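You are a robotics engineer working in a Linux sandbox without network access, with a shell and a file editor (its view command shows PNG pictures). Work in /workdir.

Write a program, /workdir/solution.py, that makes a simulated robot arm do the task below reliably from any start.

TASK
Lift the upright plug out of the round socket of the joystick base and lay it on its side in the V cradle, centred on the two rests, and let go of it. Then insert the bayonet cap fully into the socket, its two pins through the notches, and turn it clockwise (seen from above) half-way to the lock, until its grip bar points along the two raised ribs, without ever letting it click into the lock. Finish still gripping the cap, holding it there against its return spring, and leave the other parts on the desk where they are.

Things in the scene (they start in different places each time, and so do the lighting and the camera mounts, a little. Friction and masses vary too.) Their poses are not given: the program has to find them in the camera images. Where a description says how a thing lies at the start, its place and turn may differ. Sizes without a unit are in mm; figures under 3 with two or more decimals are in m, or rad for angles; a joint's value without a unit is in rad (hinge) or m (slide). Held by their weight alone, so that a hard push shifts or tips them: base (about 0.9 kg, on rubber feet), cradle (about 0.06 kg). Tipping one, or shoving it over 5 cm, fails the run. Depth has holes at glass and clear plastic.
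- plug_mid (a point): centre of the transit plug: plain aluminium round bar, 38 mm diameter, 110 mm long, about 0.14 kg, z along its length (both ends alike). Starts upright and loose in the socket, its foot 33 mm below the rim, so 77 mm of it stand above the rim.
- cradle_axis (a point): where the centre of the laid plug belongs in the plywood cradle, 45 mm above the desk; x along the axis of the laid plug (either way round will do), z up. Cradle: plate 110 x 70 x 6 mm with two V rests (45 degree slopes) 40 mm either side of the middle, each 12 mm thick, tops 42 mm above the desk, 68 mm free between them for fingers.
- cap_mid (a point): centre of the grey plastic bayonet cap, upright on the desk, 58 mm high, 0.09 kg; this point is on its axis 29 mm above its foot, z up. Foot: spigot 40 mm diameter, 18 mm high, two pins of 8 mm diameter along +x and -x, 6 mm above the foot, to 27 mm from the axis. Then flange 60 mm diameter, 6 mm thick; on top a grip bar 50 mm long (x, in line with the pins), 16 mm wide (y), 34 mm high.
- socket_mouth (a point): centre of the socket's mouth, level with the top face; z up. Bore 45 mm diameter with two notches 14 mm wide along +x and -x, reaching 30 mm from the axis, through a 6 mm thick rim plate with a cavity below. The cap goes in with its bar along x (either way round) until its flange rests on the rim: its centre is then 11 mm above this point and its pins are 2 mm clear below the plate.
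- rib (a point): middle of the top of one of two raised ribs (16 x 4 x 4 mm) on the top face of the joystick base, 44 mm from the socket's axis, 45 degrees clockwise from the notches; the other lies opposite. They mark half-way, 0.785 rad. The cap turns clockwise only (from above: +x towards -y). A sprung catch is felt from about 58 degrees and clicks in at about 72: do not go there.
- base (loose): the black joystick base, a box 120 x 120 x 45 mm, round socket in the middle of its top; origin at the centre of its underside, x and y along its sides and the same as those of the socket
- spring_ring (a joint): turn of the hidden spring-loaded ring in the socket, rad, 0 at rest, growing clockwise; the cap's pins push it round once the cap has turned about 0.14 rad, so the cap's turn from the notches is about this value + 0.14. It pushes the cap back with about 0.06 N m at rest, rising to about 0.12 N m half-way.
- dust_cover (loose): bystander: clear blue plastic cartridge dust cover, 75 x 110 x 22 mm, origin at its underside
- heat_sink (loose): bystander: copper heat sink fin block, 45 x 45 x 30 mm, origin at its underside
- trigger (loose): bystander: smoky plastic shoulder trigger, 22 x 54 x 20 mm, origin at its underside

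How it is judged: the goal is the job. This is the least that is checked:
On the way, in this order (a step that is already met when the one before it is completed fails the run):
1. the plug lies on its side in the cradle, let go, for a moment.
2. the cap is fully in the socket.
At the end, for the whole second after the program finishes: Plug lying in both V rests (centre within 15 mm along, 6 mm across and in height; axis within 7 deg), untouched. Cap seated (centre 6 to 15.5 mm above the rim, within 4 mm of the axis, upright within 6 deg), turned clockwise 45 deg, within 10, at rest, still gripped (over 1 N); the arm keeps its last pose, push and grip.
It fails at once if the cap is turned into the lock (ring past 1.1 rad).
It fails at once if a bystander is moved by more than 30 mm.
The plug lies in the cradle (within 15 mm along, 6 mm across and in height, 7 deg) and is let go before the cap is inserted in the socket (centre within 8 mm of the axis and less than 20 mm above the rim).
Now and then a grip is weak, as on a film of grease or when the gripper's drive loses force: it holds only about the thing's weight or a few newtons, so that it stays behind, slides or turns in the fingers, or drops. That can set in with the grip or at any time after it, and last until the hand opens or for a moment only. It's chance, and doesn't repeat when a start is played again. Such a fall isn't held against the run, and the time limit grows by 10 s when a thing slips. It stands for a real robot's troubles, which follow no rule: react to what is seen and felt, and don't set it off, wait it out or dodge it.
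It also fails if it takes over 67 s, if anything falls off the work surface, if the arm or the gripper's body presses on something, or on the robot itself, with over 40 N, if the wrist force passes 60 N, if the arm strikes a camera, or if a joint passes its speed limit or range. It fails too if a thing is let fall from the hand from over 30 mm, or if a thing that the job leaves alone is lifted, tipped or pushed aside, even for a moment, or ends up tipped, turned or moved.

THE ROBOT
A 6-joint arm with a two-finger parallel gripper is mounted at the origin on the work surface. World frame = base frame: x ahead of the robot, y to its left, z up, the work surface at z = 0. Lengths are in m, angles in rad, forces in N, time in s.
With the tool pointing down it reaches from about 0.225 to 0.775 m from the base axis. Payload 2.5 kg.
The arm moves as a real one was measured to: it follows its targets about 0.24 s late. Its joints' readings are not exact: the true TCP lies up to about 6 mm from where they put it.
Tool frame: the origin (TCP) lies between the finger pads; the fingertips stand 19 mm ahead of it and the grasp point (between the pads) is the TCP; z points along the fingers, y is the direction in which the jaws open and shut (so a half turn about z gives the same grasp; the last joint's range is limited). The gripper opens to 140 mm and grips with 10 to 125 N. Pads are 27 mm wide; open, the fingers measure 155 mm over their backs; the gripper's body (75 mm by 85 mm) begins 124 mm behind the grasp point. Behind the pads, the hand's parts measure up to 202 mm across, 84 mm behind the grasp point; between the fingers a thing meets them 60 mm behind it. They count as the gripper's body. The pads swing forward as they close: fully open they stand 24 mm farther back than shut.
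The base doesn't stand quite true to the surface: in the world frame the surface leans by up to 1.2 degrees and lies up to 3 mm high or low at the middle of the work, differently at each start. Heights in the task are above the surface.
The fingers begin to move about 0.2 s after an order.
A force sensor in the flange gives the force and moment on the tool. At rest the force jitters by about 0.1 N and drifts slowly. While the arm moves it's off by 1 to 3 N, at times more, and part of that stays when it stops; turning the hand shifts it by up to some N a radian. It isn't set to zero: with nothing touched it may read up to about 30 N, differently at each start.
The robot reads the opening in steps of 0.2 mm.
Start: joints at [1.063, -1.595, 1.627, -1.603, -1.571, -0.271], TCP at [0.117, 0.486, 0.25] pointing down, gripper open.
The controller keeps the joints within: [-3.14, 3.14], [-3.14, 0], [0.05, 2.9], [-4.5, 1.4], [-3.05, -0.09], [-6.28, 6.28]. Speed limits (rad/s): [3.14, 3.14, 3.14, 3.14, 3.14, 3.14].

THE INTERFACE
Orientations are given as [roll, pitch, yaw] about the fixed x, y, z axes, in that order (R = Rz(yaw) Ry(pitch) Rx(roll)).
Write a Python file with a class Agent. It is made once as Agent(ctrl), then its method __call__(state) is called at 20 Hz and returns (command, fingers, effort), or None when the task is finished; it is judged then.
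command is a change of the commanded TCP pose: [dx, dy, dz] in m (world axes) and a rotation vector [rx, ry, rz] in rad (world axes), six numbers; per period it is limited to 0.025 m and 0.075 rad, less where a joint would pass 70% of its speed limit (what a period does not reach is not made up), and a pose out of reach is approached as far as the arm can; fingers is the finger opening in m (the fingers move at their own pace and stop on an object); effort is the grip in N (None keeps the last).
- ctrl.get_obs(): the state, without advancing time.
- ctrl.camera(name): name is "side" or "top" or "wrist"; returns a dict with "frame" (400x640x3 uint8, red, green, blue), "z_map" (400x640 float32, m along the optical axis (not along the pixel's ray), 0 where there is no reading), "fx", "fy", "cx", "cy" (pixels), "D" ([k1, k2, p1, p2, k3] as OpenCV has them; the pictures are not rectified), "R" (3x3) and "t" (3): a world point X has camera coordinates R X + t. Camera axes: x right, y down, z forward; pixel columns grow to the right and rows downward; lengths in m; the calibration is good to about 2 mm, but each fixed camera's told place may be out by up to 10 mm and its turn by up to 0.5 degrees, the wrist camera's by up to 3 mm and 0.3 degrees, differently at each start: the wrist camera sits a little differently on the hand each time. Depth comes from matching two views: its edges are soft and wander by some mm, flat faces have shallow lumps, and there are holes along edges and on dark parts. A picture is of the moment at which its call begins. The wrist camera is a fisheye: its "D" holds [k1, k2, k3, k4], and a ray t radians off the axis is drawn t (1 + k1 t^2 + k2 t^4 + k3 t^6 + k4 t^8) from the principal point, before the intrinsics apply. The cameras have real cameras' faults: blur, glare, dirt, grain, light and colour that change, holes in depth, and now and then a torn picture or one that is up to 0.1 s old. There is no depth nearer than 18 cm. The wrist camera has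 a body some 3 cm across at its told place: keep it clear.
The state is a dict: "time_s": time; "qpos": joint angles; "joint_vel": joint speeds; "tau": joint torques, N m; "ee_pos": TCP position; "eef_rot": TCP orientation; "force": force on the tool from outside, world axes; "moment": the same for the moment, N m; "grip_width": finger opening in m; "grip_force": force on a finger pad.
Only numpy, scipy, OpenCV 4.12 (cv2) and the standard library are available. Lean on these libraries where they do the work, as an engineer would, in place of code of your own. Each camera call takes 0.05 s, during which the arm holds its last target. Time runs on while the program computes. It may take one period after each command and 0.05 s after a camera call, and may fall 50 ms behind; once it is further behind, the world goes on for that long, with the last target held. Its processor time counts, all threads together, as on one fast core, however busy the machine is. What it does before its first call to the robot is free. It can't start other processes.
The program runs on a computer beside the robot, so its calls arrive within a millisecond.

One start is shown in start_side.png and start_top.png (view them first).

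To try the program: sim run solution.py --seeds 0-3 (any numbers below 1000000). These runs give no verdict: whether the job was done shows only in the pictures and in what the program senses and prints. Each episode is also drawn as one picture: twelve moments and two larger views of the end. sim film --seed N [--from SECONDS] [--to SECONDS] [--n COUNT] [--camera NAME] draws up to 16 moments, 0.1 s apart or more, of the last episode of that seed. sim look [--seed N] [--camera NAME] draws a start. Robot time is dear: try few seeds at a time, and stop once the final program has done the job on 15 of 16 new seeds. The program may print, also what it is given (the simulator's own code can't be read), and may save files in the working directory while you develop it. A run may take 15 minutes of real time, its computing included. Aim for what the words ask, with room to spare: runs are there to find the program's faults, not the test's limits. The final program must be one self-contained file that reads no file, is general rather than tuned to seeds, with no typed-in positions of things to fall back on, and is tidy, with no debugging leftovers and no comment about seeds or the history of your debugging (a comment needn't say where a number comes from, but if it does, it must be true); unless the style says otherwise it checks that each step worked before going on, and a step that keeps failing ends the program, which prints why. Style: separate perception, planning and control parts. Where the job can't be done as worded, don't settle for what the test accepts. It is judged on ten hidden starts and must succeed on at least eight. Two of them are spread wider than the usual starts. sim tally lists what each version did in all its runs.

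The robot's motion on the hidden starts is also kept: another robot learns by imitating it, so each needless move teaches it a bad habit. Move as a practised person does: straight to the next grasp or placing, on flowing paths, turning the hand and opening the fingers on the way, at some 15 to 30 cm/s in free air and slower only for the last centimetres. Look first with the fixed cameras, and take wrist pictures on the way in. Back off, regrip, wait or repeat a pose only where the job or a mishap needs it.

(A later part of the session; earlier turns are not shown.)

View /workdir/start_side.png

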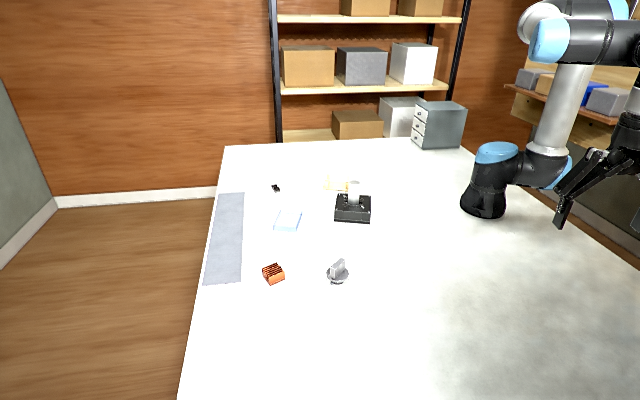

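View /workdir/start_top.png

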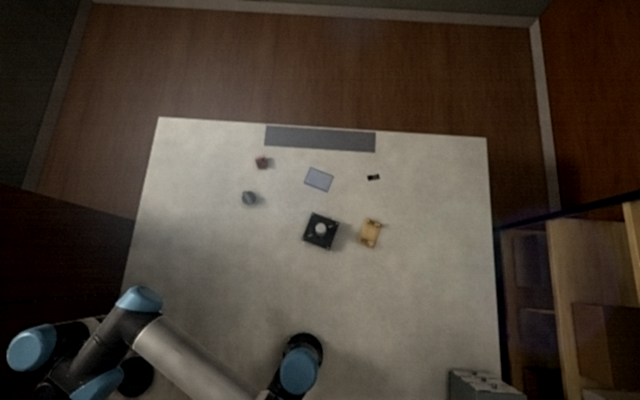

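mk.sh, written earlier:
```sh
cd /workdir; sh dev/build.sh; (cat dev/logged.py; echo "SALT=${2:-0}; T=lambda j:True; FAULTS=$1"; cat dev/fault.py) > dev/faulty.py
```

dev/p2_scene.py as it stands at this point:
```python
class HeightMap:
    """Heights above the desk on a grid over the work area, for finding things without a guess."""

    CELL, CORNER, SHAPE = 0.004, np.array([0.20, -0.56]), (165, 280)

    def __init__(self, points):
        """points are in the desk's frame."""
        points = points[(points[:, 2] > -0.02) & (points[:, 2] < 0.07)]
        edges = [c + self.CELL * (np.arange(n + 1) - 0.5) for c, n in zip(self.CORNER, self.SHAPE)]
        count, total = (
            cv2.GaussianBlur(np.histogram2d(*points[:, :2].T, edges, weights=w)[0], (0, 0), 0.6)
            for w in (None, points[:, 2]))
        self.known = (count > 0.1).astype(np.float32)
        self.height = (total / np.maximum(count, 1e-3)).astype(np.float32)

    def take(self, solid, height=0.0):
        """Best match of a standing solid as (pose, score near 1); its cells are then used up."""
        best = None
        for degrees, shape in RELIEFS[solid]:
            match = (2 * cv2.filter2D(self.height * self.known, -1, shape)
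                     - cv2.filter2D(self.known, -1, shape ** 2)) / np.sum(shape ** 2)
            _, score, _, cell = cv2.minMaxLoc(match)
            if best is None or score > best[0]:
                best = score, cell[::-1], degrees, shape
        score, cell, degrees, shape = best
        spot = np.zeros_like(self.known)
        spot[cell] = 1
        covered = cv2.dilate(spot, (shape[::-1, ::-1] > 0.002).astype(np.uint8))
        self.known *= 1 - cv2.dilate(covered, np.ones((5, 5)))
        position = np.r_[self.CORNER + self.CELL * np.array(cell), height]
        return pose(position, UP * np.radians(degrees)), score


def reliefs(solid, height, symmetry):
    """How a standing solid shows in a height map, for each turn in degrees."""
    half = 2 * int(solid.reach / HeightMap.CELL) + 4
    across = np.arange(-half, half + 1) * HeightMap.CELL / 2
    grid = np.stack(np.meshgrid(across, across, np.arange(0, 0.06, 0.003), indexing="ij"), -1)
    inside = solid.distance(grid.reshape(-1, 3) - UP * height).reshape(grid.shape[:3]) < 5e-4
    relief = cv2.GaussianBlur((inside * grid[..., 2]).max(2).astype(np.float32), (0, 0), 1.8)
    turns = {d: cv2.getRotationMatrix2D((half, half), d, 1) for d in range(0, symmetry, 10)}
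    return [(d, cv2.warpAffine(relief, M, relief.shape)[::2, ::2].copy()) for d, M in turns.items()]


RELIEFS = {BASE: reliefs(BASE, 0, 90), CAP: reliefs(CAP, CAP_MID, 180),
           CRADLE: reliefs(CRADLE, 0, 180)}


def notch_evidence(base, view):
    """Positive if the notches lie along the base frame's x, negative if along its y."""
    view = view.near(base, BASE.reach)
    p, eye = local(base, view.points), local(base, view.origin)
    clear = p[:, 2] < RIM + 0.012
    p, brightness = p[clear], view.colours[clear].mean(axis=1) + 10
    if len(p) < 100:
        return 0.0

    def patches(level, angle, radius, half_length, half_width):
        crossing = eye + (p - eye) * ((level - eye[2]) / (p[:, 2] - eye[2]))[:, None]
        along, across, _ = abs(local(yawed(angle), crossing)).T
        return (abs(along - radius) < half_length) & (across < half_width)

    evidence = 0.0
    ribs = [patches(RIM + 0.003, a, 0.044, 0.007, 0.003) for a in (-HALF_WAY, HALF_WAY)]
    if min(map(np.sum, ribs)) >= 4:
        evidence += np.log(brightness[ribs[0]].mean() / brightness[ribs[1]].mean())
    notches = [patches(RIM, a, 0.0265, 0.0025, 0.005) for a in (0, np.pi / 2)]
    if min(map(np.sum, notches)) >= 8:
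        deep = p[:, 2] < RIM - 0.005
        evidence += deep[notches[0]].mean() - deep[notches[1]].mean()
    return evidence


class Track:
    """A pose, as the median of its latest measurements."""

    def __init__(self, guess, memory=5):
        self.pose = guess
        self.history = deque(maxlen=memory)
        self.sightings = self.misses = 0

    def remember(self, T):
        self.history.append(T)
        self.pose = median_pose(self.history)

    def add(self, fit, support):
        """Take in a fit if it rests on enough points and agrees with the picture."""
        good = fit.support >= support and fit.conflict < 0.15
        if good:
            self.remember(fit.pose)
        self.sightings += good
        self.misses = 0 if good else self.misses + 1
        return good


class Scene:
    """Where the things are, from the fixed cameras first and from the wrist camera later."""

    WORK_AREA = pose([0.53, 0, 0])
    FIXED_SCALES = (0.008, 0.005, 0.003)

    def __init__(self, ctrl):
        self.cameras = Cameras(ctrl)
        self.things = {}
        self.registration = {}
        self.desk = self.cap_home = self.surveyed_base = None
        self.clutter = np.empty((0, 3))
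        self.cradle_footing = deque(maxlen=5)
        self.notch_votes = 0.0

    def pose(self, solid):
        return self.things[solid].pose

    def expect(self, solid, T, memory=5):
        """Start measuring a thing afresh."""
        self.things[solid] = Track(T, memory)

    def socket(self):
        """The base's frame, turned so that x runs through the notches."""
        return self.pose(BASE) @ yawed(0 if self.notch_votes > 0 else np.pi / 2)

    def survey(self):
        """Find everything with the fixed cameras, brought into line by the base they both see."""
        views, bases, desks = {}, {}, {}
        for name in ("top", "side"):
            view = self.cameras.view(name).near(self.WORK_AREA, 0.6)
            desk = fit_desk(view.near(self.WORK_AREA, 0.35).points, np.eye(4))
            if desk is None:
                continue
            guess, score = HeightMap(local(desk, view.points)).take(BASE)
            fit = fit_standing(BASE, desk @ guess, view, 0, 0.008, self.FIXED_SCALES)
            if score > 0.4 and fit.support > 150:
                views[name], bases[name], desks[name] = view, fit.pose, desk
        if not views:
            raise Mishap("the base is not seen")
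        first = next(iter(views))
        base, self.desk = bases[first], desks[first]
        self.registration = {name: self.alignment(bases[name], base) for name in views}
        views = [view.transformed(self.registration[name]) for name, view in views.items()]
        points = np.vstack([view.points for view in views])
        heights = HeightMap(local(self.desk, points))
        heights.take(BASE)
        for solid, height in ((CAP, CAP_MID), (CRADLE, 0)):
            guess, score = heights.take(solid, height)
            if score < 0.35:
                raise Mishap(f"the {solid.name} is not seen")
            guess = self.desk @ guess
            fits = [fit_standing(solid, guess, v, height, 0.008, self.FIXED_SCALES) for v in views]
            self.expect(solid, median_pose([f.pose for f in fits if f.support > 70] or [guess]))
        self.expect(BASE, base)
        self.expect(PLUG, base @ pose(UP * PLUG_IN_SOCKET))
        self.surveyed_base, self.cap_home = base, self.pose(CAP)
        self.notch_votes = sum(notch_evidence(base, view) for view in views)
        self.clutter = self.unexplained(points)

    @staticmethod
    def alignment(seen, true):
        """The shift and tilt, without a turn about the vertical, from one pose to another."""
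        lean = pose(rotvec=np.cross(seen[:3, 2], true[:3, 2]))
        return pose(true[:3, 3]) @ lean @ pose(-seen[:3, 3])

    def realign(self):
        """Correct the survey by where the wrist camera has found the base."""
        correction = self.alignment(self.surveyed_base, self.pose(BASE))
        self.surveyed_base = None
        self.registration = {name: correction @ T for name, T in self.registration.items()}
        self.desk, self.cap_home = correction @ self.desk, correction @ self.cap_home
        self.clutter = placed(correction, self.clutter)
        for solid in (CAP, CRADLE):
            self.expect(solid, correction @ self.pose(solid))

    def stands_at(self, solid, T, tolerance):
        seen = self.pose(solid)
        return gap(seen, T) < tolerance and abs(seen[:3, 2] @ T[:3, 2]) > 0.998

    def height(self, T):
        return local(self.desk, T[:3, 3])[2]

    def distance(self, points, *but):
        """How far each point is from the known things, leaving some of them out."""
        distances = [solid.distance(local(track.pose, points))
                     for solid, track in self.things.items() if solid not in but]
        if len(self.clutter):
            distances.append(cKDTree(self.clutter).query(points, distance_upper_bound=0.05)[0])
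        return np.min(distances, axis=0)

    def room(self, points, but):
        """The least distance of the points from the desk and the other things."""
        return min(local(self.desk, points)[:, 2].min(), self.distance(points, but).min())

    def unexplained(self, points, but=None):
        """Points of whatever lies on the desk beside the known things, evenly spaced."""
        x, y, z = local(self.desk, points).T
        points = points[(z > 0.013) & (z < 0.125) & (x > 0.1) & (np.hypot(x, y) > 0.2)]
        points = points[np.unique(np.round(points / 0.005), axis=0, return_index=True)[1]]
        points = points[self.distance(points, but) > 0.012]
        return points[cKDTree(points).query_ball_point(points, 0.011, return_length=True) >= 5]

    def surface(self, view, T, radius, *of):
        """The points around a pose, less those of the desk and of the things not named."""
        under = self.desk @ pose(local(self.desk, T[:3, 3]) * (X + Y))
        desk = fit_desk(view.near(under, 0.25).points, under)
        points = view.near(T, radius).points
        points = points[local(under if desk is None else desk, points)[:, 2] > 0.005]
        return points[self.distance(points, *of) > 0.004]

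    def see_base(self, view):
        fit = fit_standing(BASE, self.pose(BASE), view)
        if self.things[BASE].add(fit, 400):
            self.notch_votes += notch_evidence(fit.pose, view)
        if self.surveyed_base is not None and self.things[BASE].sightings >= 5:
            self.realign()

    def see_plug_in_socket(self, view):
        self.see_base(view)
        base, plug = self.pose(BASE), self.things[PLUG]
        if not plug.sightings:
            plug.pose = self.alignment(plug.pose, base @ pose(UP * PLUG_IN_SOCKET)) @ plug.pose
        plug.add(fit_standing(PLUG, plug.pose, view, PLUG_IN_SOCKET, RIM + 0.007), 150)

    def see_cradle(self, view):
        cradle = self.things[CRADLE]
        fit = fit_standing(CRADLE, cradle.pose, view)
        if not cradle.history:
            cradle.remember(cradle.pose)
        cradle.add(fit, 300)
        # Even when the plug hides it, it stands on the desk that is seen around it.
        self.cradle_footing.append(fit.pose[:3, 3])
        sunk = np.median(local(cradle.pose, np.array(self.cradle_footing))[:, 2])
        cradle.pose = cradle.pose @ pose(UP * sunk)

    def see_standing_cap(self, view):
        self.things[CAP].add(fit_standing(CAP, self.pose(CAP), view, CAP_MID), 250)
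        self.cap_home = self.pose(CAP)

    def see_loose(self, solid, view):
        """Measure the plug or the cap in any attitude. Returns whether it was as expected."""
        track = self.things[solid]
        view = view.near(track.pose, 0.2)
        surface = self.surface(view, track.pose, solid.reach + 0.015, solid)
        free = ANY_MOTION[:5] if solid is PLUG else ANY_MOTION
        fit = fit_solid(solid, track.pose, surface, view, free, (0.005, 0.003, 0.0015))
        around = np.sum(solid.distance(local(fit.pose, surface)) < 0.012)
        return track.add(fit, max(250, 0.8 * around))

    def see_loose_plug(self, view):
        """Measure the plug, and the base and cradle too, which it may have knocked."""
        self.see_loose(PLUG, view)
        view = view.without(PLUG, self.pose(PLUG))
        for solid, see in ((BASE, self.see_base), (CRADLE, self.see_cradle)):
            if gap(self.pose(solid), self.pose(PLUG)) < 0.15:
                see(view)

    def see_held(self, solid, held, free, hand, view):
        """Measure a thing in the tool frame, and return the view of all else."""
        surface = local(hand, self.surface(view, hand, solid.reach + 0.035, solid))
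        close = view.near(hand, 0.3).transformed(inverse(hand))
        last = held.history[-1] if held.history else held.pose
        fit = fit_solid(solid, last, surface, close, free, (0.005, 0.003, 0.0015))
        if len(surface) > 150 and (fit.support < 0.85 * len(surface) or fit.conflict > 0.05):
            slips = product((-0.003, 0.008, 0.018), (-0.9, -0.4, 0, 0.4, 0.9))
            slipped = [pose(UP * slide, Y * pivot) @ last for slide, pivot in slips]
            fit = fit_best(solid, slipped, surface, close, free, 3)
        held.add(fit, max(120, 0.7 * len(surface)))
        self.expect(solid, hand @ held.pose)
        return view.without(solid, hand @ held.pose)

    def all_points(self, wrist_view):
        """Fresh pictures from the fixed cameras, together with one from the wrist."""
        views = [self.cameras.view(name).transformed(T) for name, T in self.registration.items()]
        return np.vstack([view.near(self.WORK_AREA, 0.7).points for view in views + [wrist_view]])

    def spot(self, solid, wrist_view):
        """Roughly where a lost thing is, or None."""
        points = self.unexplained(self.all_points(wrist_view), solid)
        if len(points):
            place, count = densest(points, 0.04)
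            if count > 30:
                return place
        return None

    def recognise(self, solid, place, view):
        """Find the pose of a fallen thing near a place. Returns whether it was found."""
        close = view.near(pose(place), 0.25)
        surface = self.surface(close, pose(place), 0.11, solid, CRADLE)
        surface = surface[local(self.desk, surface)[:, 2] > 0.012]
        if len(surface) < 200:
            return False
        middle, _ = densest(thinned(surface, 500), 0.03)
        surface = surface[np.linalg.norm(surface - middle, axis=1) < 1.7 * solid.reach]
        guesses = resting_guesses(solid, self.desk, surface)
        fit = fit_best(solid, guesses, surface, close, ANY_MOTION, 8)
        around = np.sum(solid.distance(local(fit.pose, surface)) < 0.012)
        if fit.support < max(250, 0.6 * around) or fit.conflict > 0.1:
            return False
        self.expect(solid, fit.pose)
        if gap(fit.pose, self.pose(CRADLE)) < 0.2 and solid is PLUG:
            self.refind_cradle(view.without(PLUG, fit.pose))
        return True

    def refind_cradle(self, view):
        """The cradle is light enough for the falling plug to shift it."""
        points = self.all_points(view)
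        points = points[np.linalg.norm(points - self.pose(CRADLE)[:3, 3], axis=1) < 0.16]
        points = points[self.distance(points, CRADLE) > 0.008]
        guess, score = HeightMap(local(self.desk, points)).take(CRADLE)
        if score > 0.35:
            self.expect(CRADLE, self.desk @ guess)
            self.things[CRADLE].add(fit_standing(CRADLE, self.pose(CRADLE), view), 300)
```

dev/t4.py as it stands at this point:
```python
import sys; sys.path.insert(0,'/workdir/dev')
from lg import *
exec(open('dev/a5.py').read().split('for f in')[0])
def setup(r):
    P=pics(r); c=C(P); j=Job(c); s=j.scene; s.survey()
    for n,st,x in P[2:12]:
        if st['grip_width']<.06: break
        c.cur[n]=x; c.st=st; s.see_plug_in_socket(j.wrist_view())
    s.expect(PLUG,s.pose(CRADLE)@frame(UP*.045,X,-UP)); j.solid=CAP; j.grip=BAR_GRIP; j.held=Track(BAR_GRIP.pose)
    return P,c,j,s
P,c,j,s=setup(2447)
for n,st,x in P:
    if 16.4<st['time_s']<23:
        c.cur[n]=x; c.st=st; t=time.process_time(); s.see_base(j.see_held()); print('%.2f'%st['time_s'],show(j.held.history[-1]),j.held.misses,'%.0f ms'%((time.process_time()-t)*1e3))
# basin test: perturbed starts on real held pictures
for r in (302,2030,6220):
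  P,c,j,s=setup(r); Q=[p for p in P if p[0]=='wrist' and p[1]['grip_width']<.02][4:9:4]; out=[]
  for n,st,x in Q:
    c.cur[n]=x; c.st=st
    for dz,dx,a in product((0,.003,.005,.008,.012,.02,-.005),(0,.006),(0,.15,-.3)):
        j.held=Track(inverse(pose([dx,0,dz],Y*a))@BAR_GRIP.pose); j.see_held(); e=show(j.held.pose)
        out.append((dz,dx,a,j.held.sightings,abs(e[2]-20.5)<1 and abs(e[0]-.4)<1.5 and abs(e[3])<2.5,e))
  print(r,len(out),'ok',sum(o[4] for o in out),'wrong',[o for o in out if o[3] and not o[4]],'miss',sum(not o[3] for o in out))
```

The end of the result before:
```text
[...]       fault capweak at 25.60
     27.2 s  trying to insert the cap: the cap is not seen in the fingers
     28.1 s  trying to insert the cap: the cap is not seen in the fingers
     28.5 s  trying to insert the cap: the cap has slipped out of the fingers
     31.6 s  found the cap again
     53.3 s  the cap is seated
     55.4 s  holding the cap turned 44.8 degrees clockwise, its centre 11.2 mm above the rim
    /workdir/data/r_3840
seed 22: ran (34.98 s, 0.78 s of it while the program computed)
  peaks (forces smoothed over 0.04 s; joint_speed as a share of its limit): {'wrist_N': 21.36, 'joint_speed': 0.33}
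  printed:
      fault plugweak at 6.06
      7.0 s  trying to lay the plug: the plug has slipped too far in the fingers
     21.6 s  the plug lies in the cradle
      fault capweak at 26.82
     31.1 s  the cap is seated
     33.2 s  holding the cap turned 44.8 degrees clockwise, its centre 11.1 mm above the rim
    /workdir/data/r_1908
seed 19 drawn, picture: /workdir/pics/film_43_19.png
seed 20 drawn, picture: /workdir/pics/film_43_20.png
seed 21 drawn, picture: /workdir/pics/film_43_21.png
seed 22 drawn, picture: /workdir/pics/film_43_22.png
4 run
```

```bash
cd /workdir; python3 dev/lg.py fits 2465 5 18; python3 dev/lg.py fits 2465 0 5 | grep base | tail -1;  python3 dev/lg.py pics 2465 6.5 17.5; python3 dev/lg.py fits 3840 25 29 | grep held; python3 dev/lg.py log 3840 25.5 28.6 | awk 'NR%4==0'
```

View /workdir/pics/a.png

```text
7.67 ['base'] [559.   32.    3.6  -1.   -0.7  71.5] 465 0.00 
7.83 ['base'] [558.4  33.9   3.5  -1.   -0.6  69.5] 391 0.00 REJ
7.97 ['base'] [560.3  30.8   3.5  -1.   -0.6  72. ] 411 0.00 
8.12 ['base'] [557.8  32.8   3.4  -1.   -0.6  69.9] 465 0.00 
8.28 ['base'] [559.9  36.    3.4  -1.   -0.4  64.5] 736 0.00 
8.43 ['base'] [558.5  34.4   3.2  -1.   -0.5  67.1] 753 0.00 
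8.57 ['base'] [559.9  35.2   3.1  -1.1  -0.4  66.6] 667 0.00 
8.82 ['base'] [558.5  34.2   3.5  -0.9  -0.5  66.8] 517 0.00 
12.10 ['base'] [558.   33.9   2.8  -1.3  -1.   71.1] 727 0.00 
12.25 ['base'] [557.6  34.2   2.6  -1.3  -1.1  70.7] 709 0.00 
12.40 ['base'] [557.2  34.4   3.   -1.1  -1.1  70.7] 688 0.00 
12.55 ['base'] [557.8  34.4   2.9  -1.1  -1.3  70.9] 656 0.00 
12.70 ['base'] [557.5  33.9   3.1  -1.   -1.2  71.4] 635 0.00 
12.85 ['base'] [557.1  33.1   3.3  -0.9  -1.2  71.6] 342 0.00 REJ
13.00 ['base'] [556.3  33.7   3.6  -0.8  -1.1  70.8] 146 0.00 REJ
13.15 ['base'] [557.   33.1   3.5  -0.8  -1.2  71.7] 95 0.00 REJ
13.30 ['base'] [560.3  38.6   3.5  -0.9  -1.1  74.9] 76 0.00 REJ
13.45 ['base'] [557.8  30.3   3.4  -0.8  -1.2  73.6] 74 0.00 REJ
5.33 ['cradle'] [592.4 199.7   7.3  -0.9  -0.7  21.2] 0 1.00 REJ
5.62 ['cradle'] [593.6 196.3   6.9  -1.   -0.6  17.7] 27 0.00 REJ
5.92 ['cradle'] [592.7 197.9   7.2  -1.1  -0.9  21.4] 1904 0.00 
6.22 ['cradle'] [592.7 197.8   6.1  -1.1  -0.6  21.3] 2293 0.00 
6.53 ['cradle'] [593.  197.7   5.7  -1.1  -0.5  21.5] 1972 0.00 
6.67 ['cradle'] [593.3 197.8   5.6  -1.1  -0.5  21.5] 1822 0.00 
6.83 ['cradle'] [593.5 197.8   5.4  -1.1  -0.4  21.8] 1786 0.00 
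11.64 ['cradle'] [572.4  45.7   3.3  -1.3  -1.   62.5] 81 0.00 REJ
12.10 ['cradle'] [577.2  52.5   3.6  -1.2  -0.9  53.1] 78 0.00 REJ
12.25 ['cradle'] [574.9  49.6   3.6  -1.2  -0.9  56.7] 66 0.00 REJ
12.40 ['cradle'] [581.5  42.    3.9  -1.1  -0.9  65.8] 94 0.00 REJ
12.55 ['cradle'] [573.9  44.1   3.5  -1.1  -1.   69.8] 52 0.00 REJ
12.70 ['cradle'] [580.8  43.5   3.8  -1.   -1.   64.6] 66 0.00 REJ
12.85 ['cradle'] [586.2  41.9   4.   -1.   -0.9  62. ] 72 0.00 REJ
13.00 ['cradle'] [582.9  51.1   4.2  -1.   -0.9  48.1] 56 0.00 REJ
13.15 ['cradle'] [586.1  46.3   4.2  -0.9  -1.   55.7] 45 0.00 REJ
13.30 ['cradle'] [586.6  45.4   4.   -1.   -0.9  56. ] 40 0.00 REJ
13.45 ['cradle'] [585.3  48.2   4.4  -0.8  -1.   50.5] 40 0.00 REJ
5.33 ['held'] [  7.4  -1.1   9.8 -46.9   0.  180. ] 1608 0.00 
5.62 ['held'] [ 10.   -1.1  11.5 -46.9   0.  180. ] 1546 0.00 
5.92 ['held'] [  9.6  -1.2  11.3 -46.8   0.  180. ] 1606 0.00 
6.22 ['held'] [  9.1  -1.2  11.1 -46.9   0.  180. ] 1648 0.00 
6.53 ['held'] [  6.8  -1.6  38.7 -28.4   0.  180. ] 1249 0.00 
6.67 ['held'] [  0.2  -1.5  44.  -17.7   0.  180. ] 1013 0.00 
6.83 ['held'] [ -8.2  -1.4  46.9  -5.9   0.  180. ] 796 0.00 
7.28 ['held'] [-25.6  -2.9  47.4  15.8   0.  180. ] 400 0.00 
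7.38 ['held'] [-26.   -0.4  47.5  16.6   0.  180. ] 377 0.00 
7.67 ['held'] [-25.7  -1.1  47.6  17.6   0.  180. ] 394 0.00 
7.83 ['held'] [-25.8  -2.9  47.6  16.9   0.  180. ] 400 0.00 
7.97 ['held'] [-23.8  -4.8  48.2  16.8   0.  180. ] 390 0.00 
8.12 ['held'] [-23.7  -3.3  49.3  17.    0.  180. ] 390 0.00 
8.28 ['held'] [-60.2  -7.4  32.3 -55.    0.  180. ] 219 0.00 
8.43 ['held'] [-53.2 -15.4  33.1 -53.4   0.  180. ] 166 0.02 
8.57 ['held'] [-14.6 -60.3  85.7 -35.4   0.    0. ] 515 0.00 
8.82 ['held'] [-14.6 -60.3  85.7 -35.4   0.    0. ] 0 1.00 REJ
17.30 ['held'] [ -0.5  -1.1   6.3 -57.3   0.    0. ] 1465 0.00 
17.40 ['held'] [ -0.2  -1.2   6.3 -57.3   0.    0. ] 1468 0.00 
17.70 ['held'] [  0.   -1.    6.3 -57.3   0.    0. ] 1352 0.00 
17.85 ['held'] [ -0.2  -1.1   6.3 -57.3   0.    0. ] 1411 0.00 
18.00 ['held'] [ -0.1  -1.    6.2 -57.3   0.  180. ] 1509 0.00 
9.92 ['plug'] [ 548.7   34.8  129.1  -56.1  -11.1 -172.5] 0 1.00 REJ
10.02 ['plug'] [ 548.7   34.8  129.1  -56.1  -11.1 -172.5] 0 1.00 REJ
10.12 ['plug'] [ 548.7   34.8  129.1  -56.1  -11.1 -172.5] 0 1.00 REJ
11.79 ['plug'] [619.7 145.6  24.1 -52.4 -23.   45.4] 1016 0.00 
11.89 ['plug'] [619.7 145.3  24.  -52.7 -22.5  43.2] 1052 0.00 
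12.10 ['plug'] [619.7 145.5  24.1 -52.6 -22.7  23.1] 1037 0.00 
12.25 ['plug'] [619.6 145.5  24.1 -52.6 -22.8  23.1] 1028 0.00 
12.40 ['plug'] [619.6 145.4  24.  -52.5 -22.9  23.1] 1011 0.00 
12.55 ['plug'] [619.7 145.4  24.1 -52.6 -22.8  23.1] 1022 0.00 
12.70 ['plug'] [620.6 145.9  24.1 -52.7 -22.5  23.1] 1075 0.00 
12.85 ['plug'] [619.6 145.1  24.2 -52.5 -23.   23.1] 1094 0.00 
13.00 ['plug'] [619.4 145.1  24.2 -52.7 -22.5  23.1] 1167 0.00 
13.15 ['plug'] [619.5 145.   24.2 -52.6 -22.7  23.4] 1199 0.00 
13.30 ['plug'] [619.3 144.9  24.  -52.5 -22.9  22.9] 1159 0.00 
13.45 ['plug'] [619.6 145.1  24.1 -52.5 -22.9  22.9] 1208 0.00 
3.73 ['base'] [556.7  34.2   4.4  -0.9  -0.7  70.5] 2831 0.00 
25.45 ['held'] [-0.2  0.  20.6  0.4  0.   0. ] 359 0.00 
25.60 ['held'] [-0.1 -0.1 20.7 -0.1  0.   0. ] 385 0.00 
25.75 ['held'] [-0.3  0.5 20.6  0.   0.   0. ] 377 0.00 
25.90 ['held'] [ 0.  -0.1 20.7  0.2  0.   0. ] 410 0.00 
26.05 ['held'] [-0.1  0.2 21.6 -0.5  0.   0. ] 403 0.00 
26.20 ['held'] [ 0.4  0.7 54.4 -2.   0.   0. ] 428 0.00 
26.50 ['held'] [ 0.4  0.7 54.4 -2.   0.   0. ] 0 1.00 REJ
26.65 ['held'] [ 0.4  0.7 54.4 -2.   0.   0. ] 0 1.00 REJ
26.80 ['held'] [ 0.4  0.7 54.4 -2.   0.   0. ] 0 1.00 REJ
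26.95 ['held'] [ 0.4  0.7 54.4 -2.   0.   0. ] 0 1.00 REJ
27.10 ['held'] [ 0.4  0.7 54.4 -2.   0.   0. ] 0 1.00 REJ
27.25 ['held'] [ 0.4  0.7 54.4 -2.   0.   0. ] 0 1.00 REJ
27.60 ['held'] [-0.1  0.2 20.7 -0.1  0.   0. ] 0 1.00 REJ
27.70 ['held'] [-0.1  0.2 20.7 -0.1  0.   0. ] 0 1.00 REJ
27.80 ['held'] [-0.1  0.2 20.7 -0.1  0.   0. ] 0 1.00 REJ
27.90 ['held'] [-0.1  0.2 20.7 -0.1  0.   0. ] 0 1.00 REJ
28.00 ['held'] [-0.1  0.2 20.7 -0.1  0.   0. ] 0 1.00 REJ
28.10 ['held'] [-0.1  0.2 20.7 -0.1  0.   0. ] 0 1.00 REJ
28.30 ['held'] [-0.1  0.2 20.7 -0.1  0.   0. ] 0 1.00 REJ
28.40 ['held'] [-0.1  0.2 20.7 -0.1  0.   0. ] 0 1.00 REJ
25.75 [ 459.  -140.   144.6] [32.9 40.8  0.5] yaw -50.5 [-6.  -1.3 -0.8] mz 0.214 w 13.6 g 60.0 cpu 58
26.05 [ 488.7 -104.4  145.3] [39.  44.8 -5.2] yaw -41.2 [-5.5 -0.8 -0. ] mz 0.185 w 16.0 g 0.5 cpu 111
26.50 [532.1 -54.5 139.5] [26.5 30.6 -3.8] yaw -28.3 [-4.8 -0.9 -1. ] mz 0.168 w 16.0 g 0.0 cpu 74
26.80 [554.7 -29.  136.2] [12.  14.  -8.1] yaw -21.7 [-3.8 -0.8  0.9] mz 0.141 w 16.0 g 0.0 cpu 62
27.10 [565.2 -16.7 128.7] [  0.2   1.3 -13.4] yaw -18.4 [-3.9 -0.5  0.8] mz 0.141 w 16.0 g 0.0 cpu 50
27.40 [565.4 -15.5 117. ] [-0.3  0.1 -0.6] yaw -18.2 [-4.  -1.  -0.1] mz 0.134 w 16.0 g 0.0 cpu 2
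27.60 [565.  -15.4 116.4] [ 0.4  0.4 25.9] yaw -18.2 [-4.6 -1.  -1.9] mz 0.151 w 16.0 g 0.0 cpu 34
28.00 [565.6 -15.  142.8] [-0.   0.2  8.6] yaw -18.2 [-5.   0.  -0.6] mz 0.138 w 16.0 g 0.0 cpu 37
28.30 [565.6 -14.9 150.3] [-0.   0.   1.1] yaw -18.2 [-3.  -0.3 -0.8] mz 0.094 w 16.0 g 0.0 cpu 38
28.60 [565.6 -14.9 151.3] [-0.   0.   0.1] yaw -18.2 [-3.5 -0.8 -1.1] mz 0.122 w 0.0 g 0.0 cpu 0
```

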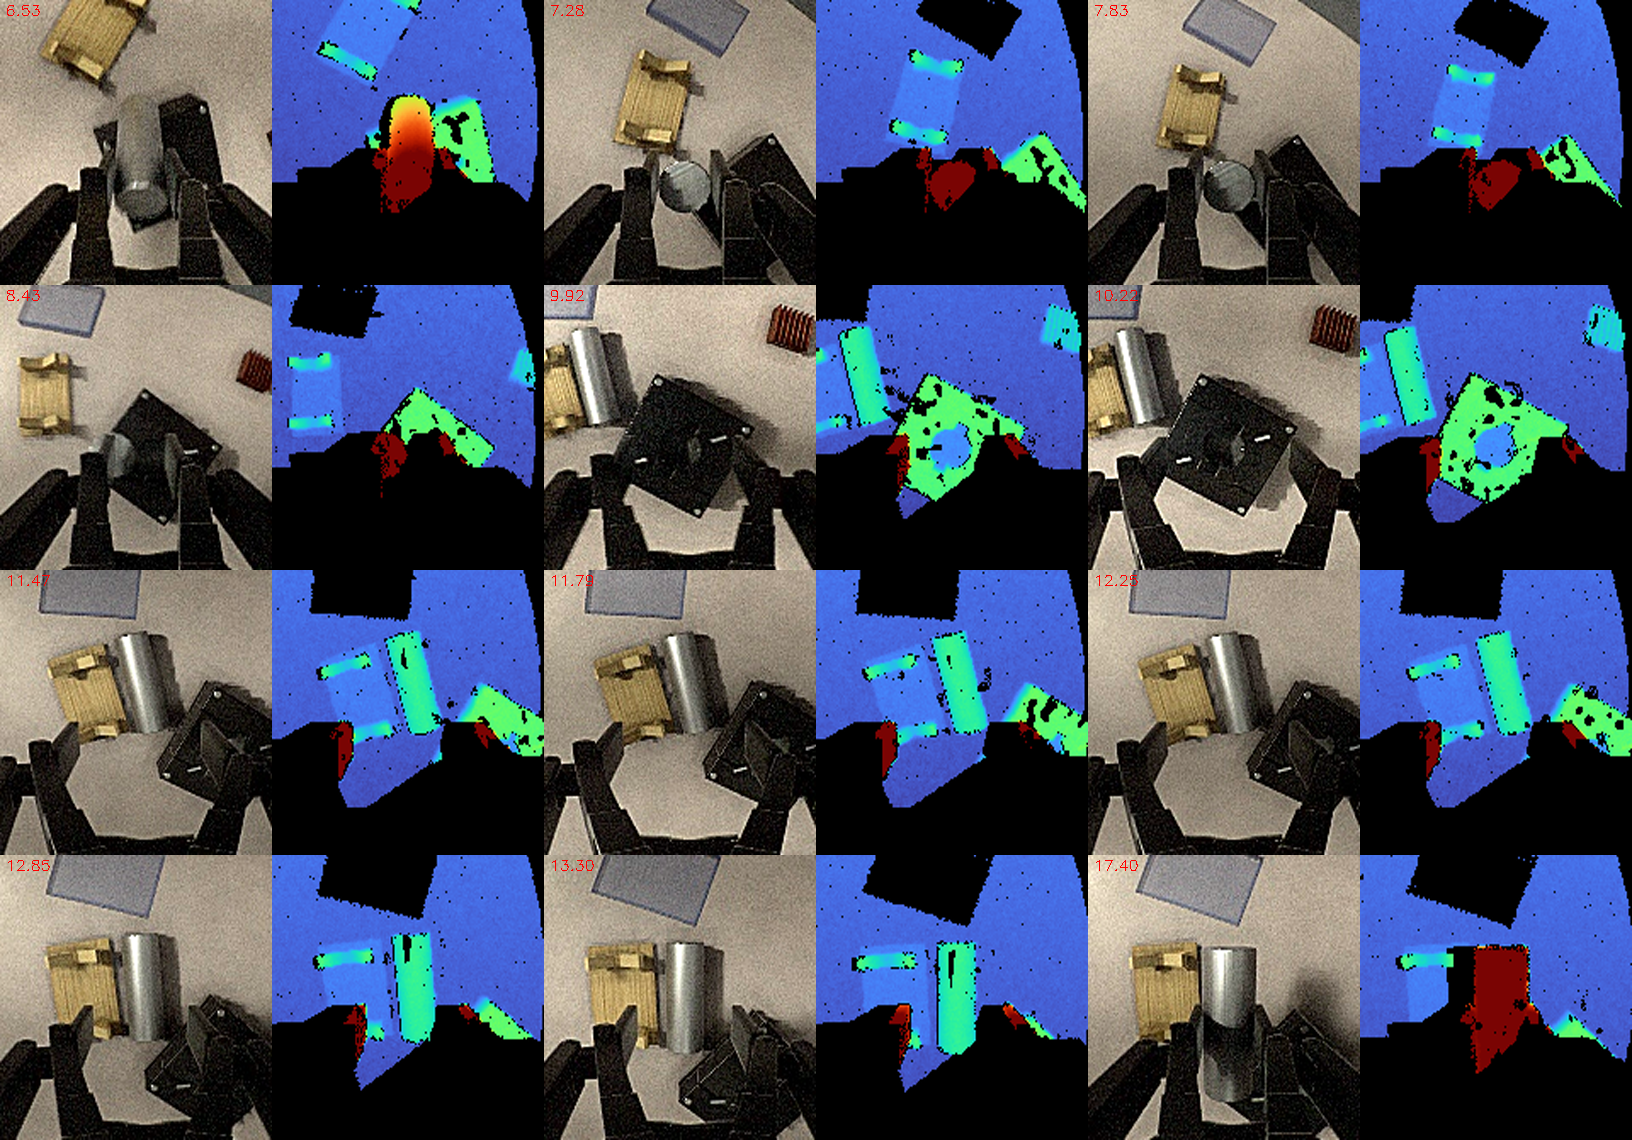

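```bash
cd /workdir; python3 - <<'E'
s=open('dev/p2_scene.py').read()
a=s.index("        points = points[self.distance(points, CRADLE) > 0.008]")
s=s[:a]+'''        points = points[self.distance(points, CRADLE) > 0.012]
        matched, _ = HeightMap(local(self.desk, points)).take(CRADLE)
        view = view.without(BASE, self.pose(BASE), 0.012)
        fits = [fit_standing(CRADLE, T, view) for T in (self.pose(CRADLE), self.desk @ matched)]
        best = max(fits, key=lambda fit: fit.support * (1 - 3 * fit.conflict))
        if best.support >= 300:
            self.expect(CRADLE, best.pose)


'''
s=s.replace("        held.add(fit, max(120, 0.7 * len(surface)))\n","""        between_jaws = abs(fit.pose[1, 3]) < 0.01
        held.add(fit, max(120, 0.7 * len(surface)) if between_jaws else np.inf)
""")
open('dev/p2_scene.py','w').write(s)
s=open('dev/p5_job.py').read().replace("TRIES = 5","TRIES = 6"); open('dev/p5_job.py','w').write(s)
E
sh dev/mk.sh "[('plugdrop',PLUG,T,0.9,2.4,.3,.01)]" 3; cat > dev/t7.py <<'E'
exec(open('dev/t4.py').read().split('P,c,j,s=setup(2447)')[0])
P,c,j,s=setup(2465); print(show(s.pose(CRADLE)))
Q=[p for p in P if 11.3<p[1]['time_s']<11.78]; print([(n,round(st['time_s'],2)) for n,st,x in Q])
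for n,st,x in Q: c.cur[n]=x; c.st=st
print(s.recognise(PLUG,np.array([.62,.145,.04]),j.wrist_view()),show(s.pose(CRADLE)),show(s.pose(PLUG)))
E
OPENBLAS_NUM_THREADS=1 python3 dev/t7.py; sim run dev/faulty.py --seeds 19-21
```

```text
[592.3 199.5   7.   -1.3  -0.6  21. ]
[('wrist', 11.47), ('top', 11.59), ('side', 11.64)]
True [592.2 205.4   5.3  -1.2  -0.4  26.2] [619.6 145.6  24.1  52.7  22.5 -55.7]
seed 19: ran (31.67 s, 0.97 s of it while the program computed)
  peaks (forces smoothed over 0.04 s; joint_speed as a share of its limit): {'wrist_N': 15.57, 'joint_speed': 0.39}
  printed:
      fault plugdrop at 6.21
      6.9 s  trying to lay the plug: the plug has slipped out of the fingers
      9.5 s  found the plug again
     18.8 s  the plug lies in the cradle
     27.9 s  the cap is seated
     30.0 s  holding the cap turned 44.3 degrees clockwise, its centre 11.6 mm above the rim
    /workdir/data/r_2465
seed 20: ran (31.52 s, 0.82 s of it while the program computed)
  peaks (forces smoothed over 0.04 s; joint_speed as a share of its limit): {'wrist_N': 12.75, 'joint_speed': 0.39}
  printed:
      fault plugdrop at 6.30
      7.0 s  trying to lay the plug: the plug has slipped out of the fingers
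      9.5 s  found the plug again
     17.8 s  the plug lies in the cradle
     27.8 s  the cap is seated
     29.9 s  holding the cap turned 45.1 degrees clockwise, its centre 11.5 mm above the rim
    /workdir/data/r_5585
seed 21: ran (31.17 s, 0.82 s of it while the program computed)
  peaks (forces smoothed over 0.04 s; joint_speed as a share of its limit): {'wrist_N': 13.72, 'joint_speed': 0.27}
  printed:
      fault plugdrop at 6.14
      6.9 s  trying to lay the plug: the plug has slipped out of the fingers
      9.5 s  found the plug again
     18.6 s  the plug lies in the cradle
     27.4 s  the cap is seated
     29.6 s  holding the cap turned 44.4 degrees clockwise, its centre 11.7 mm above the rim
    /workdir/data/r_3840
seed 19 drawn, picture: /workdir/pics/film_46_19.png
seed 20 drawn, picture: /workdir/pics/film_46_20.png
seed 21 drawn, picture: /workdir/pics/film_46_21.png
3 run
```

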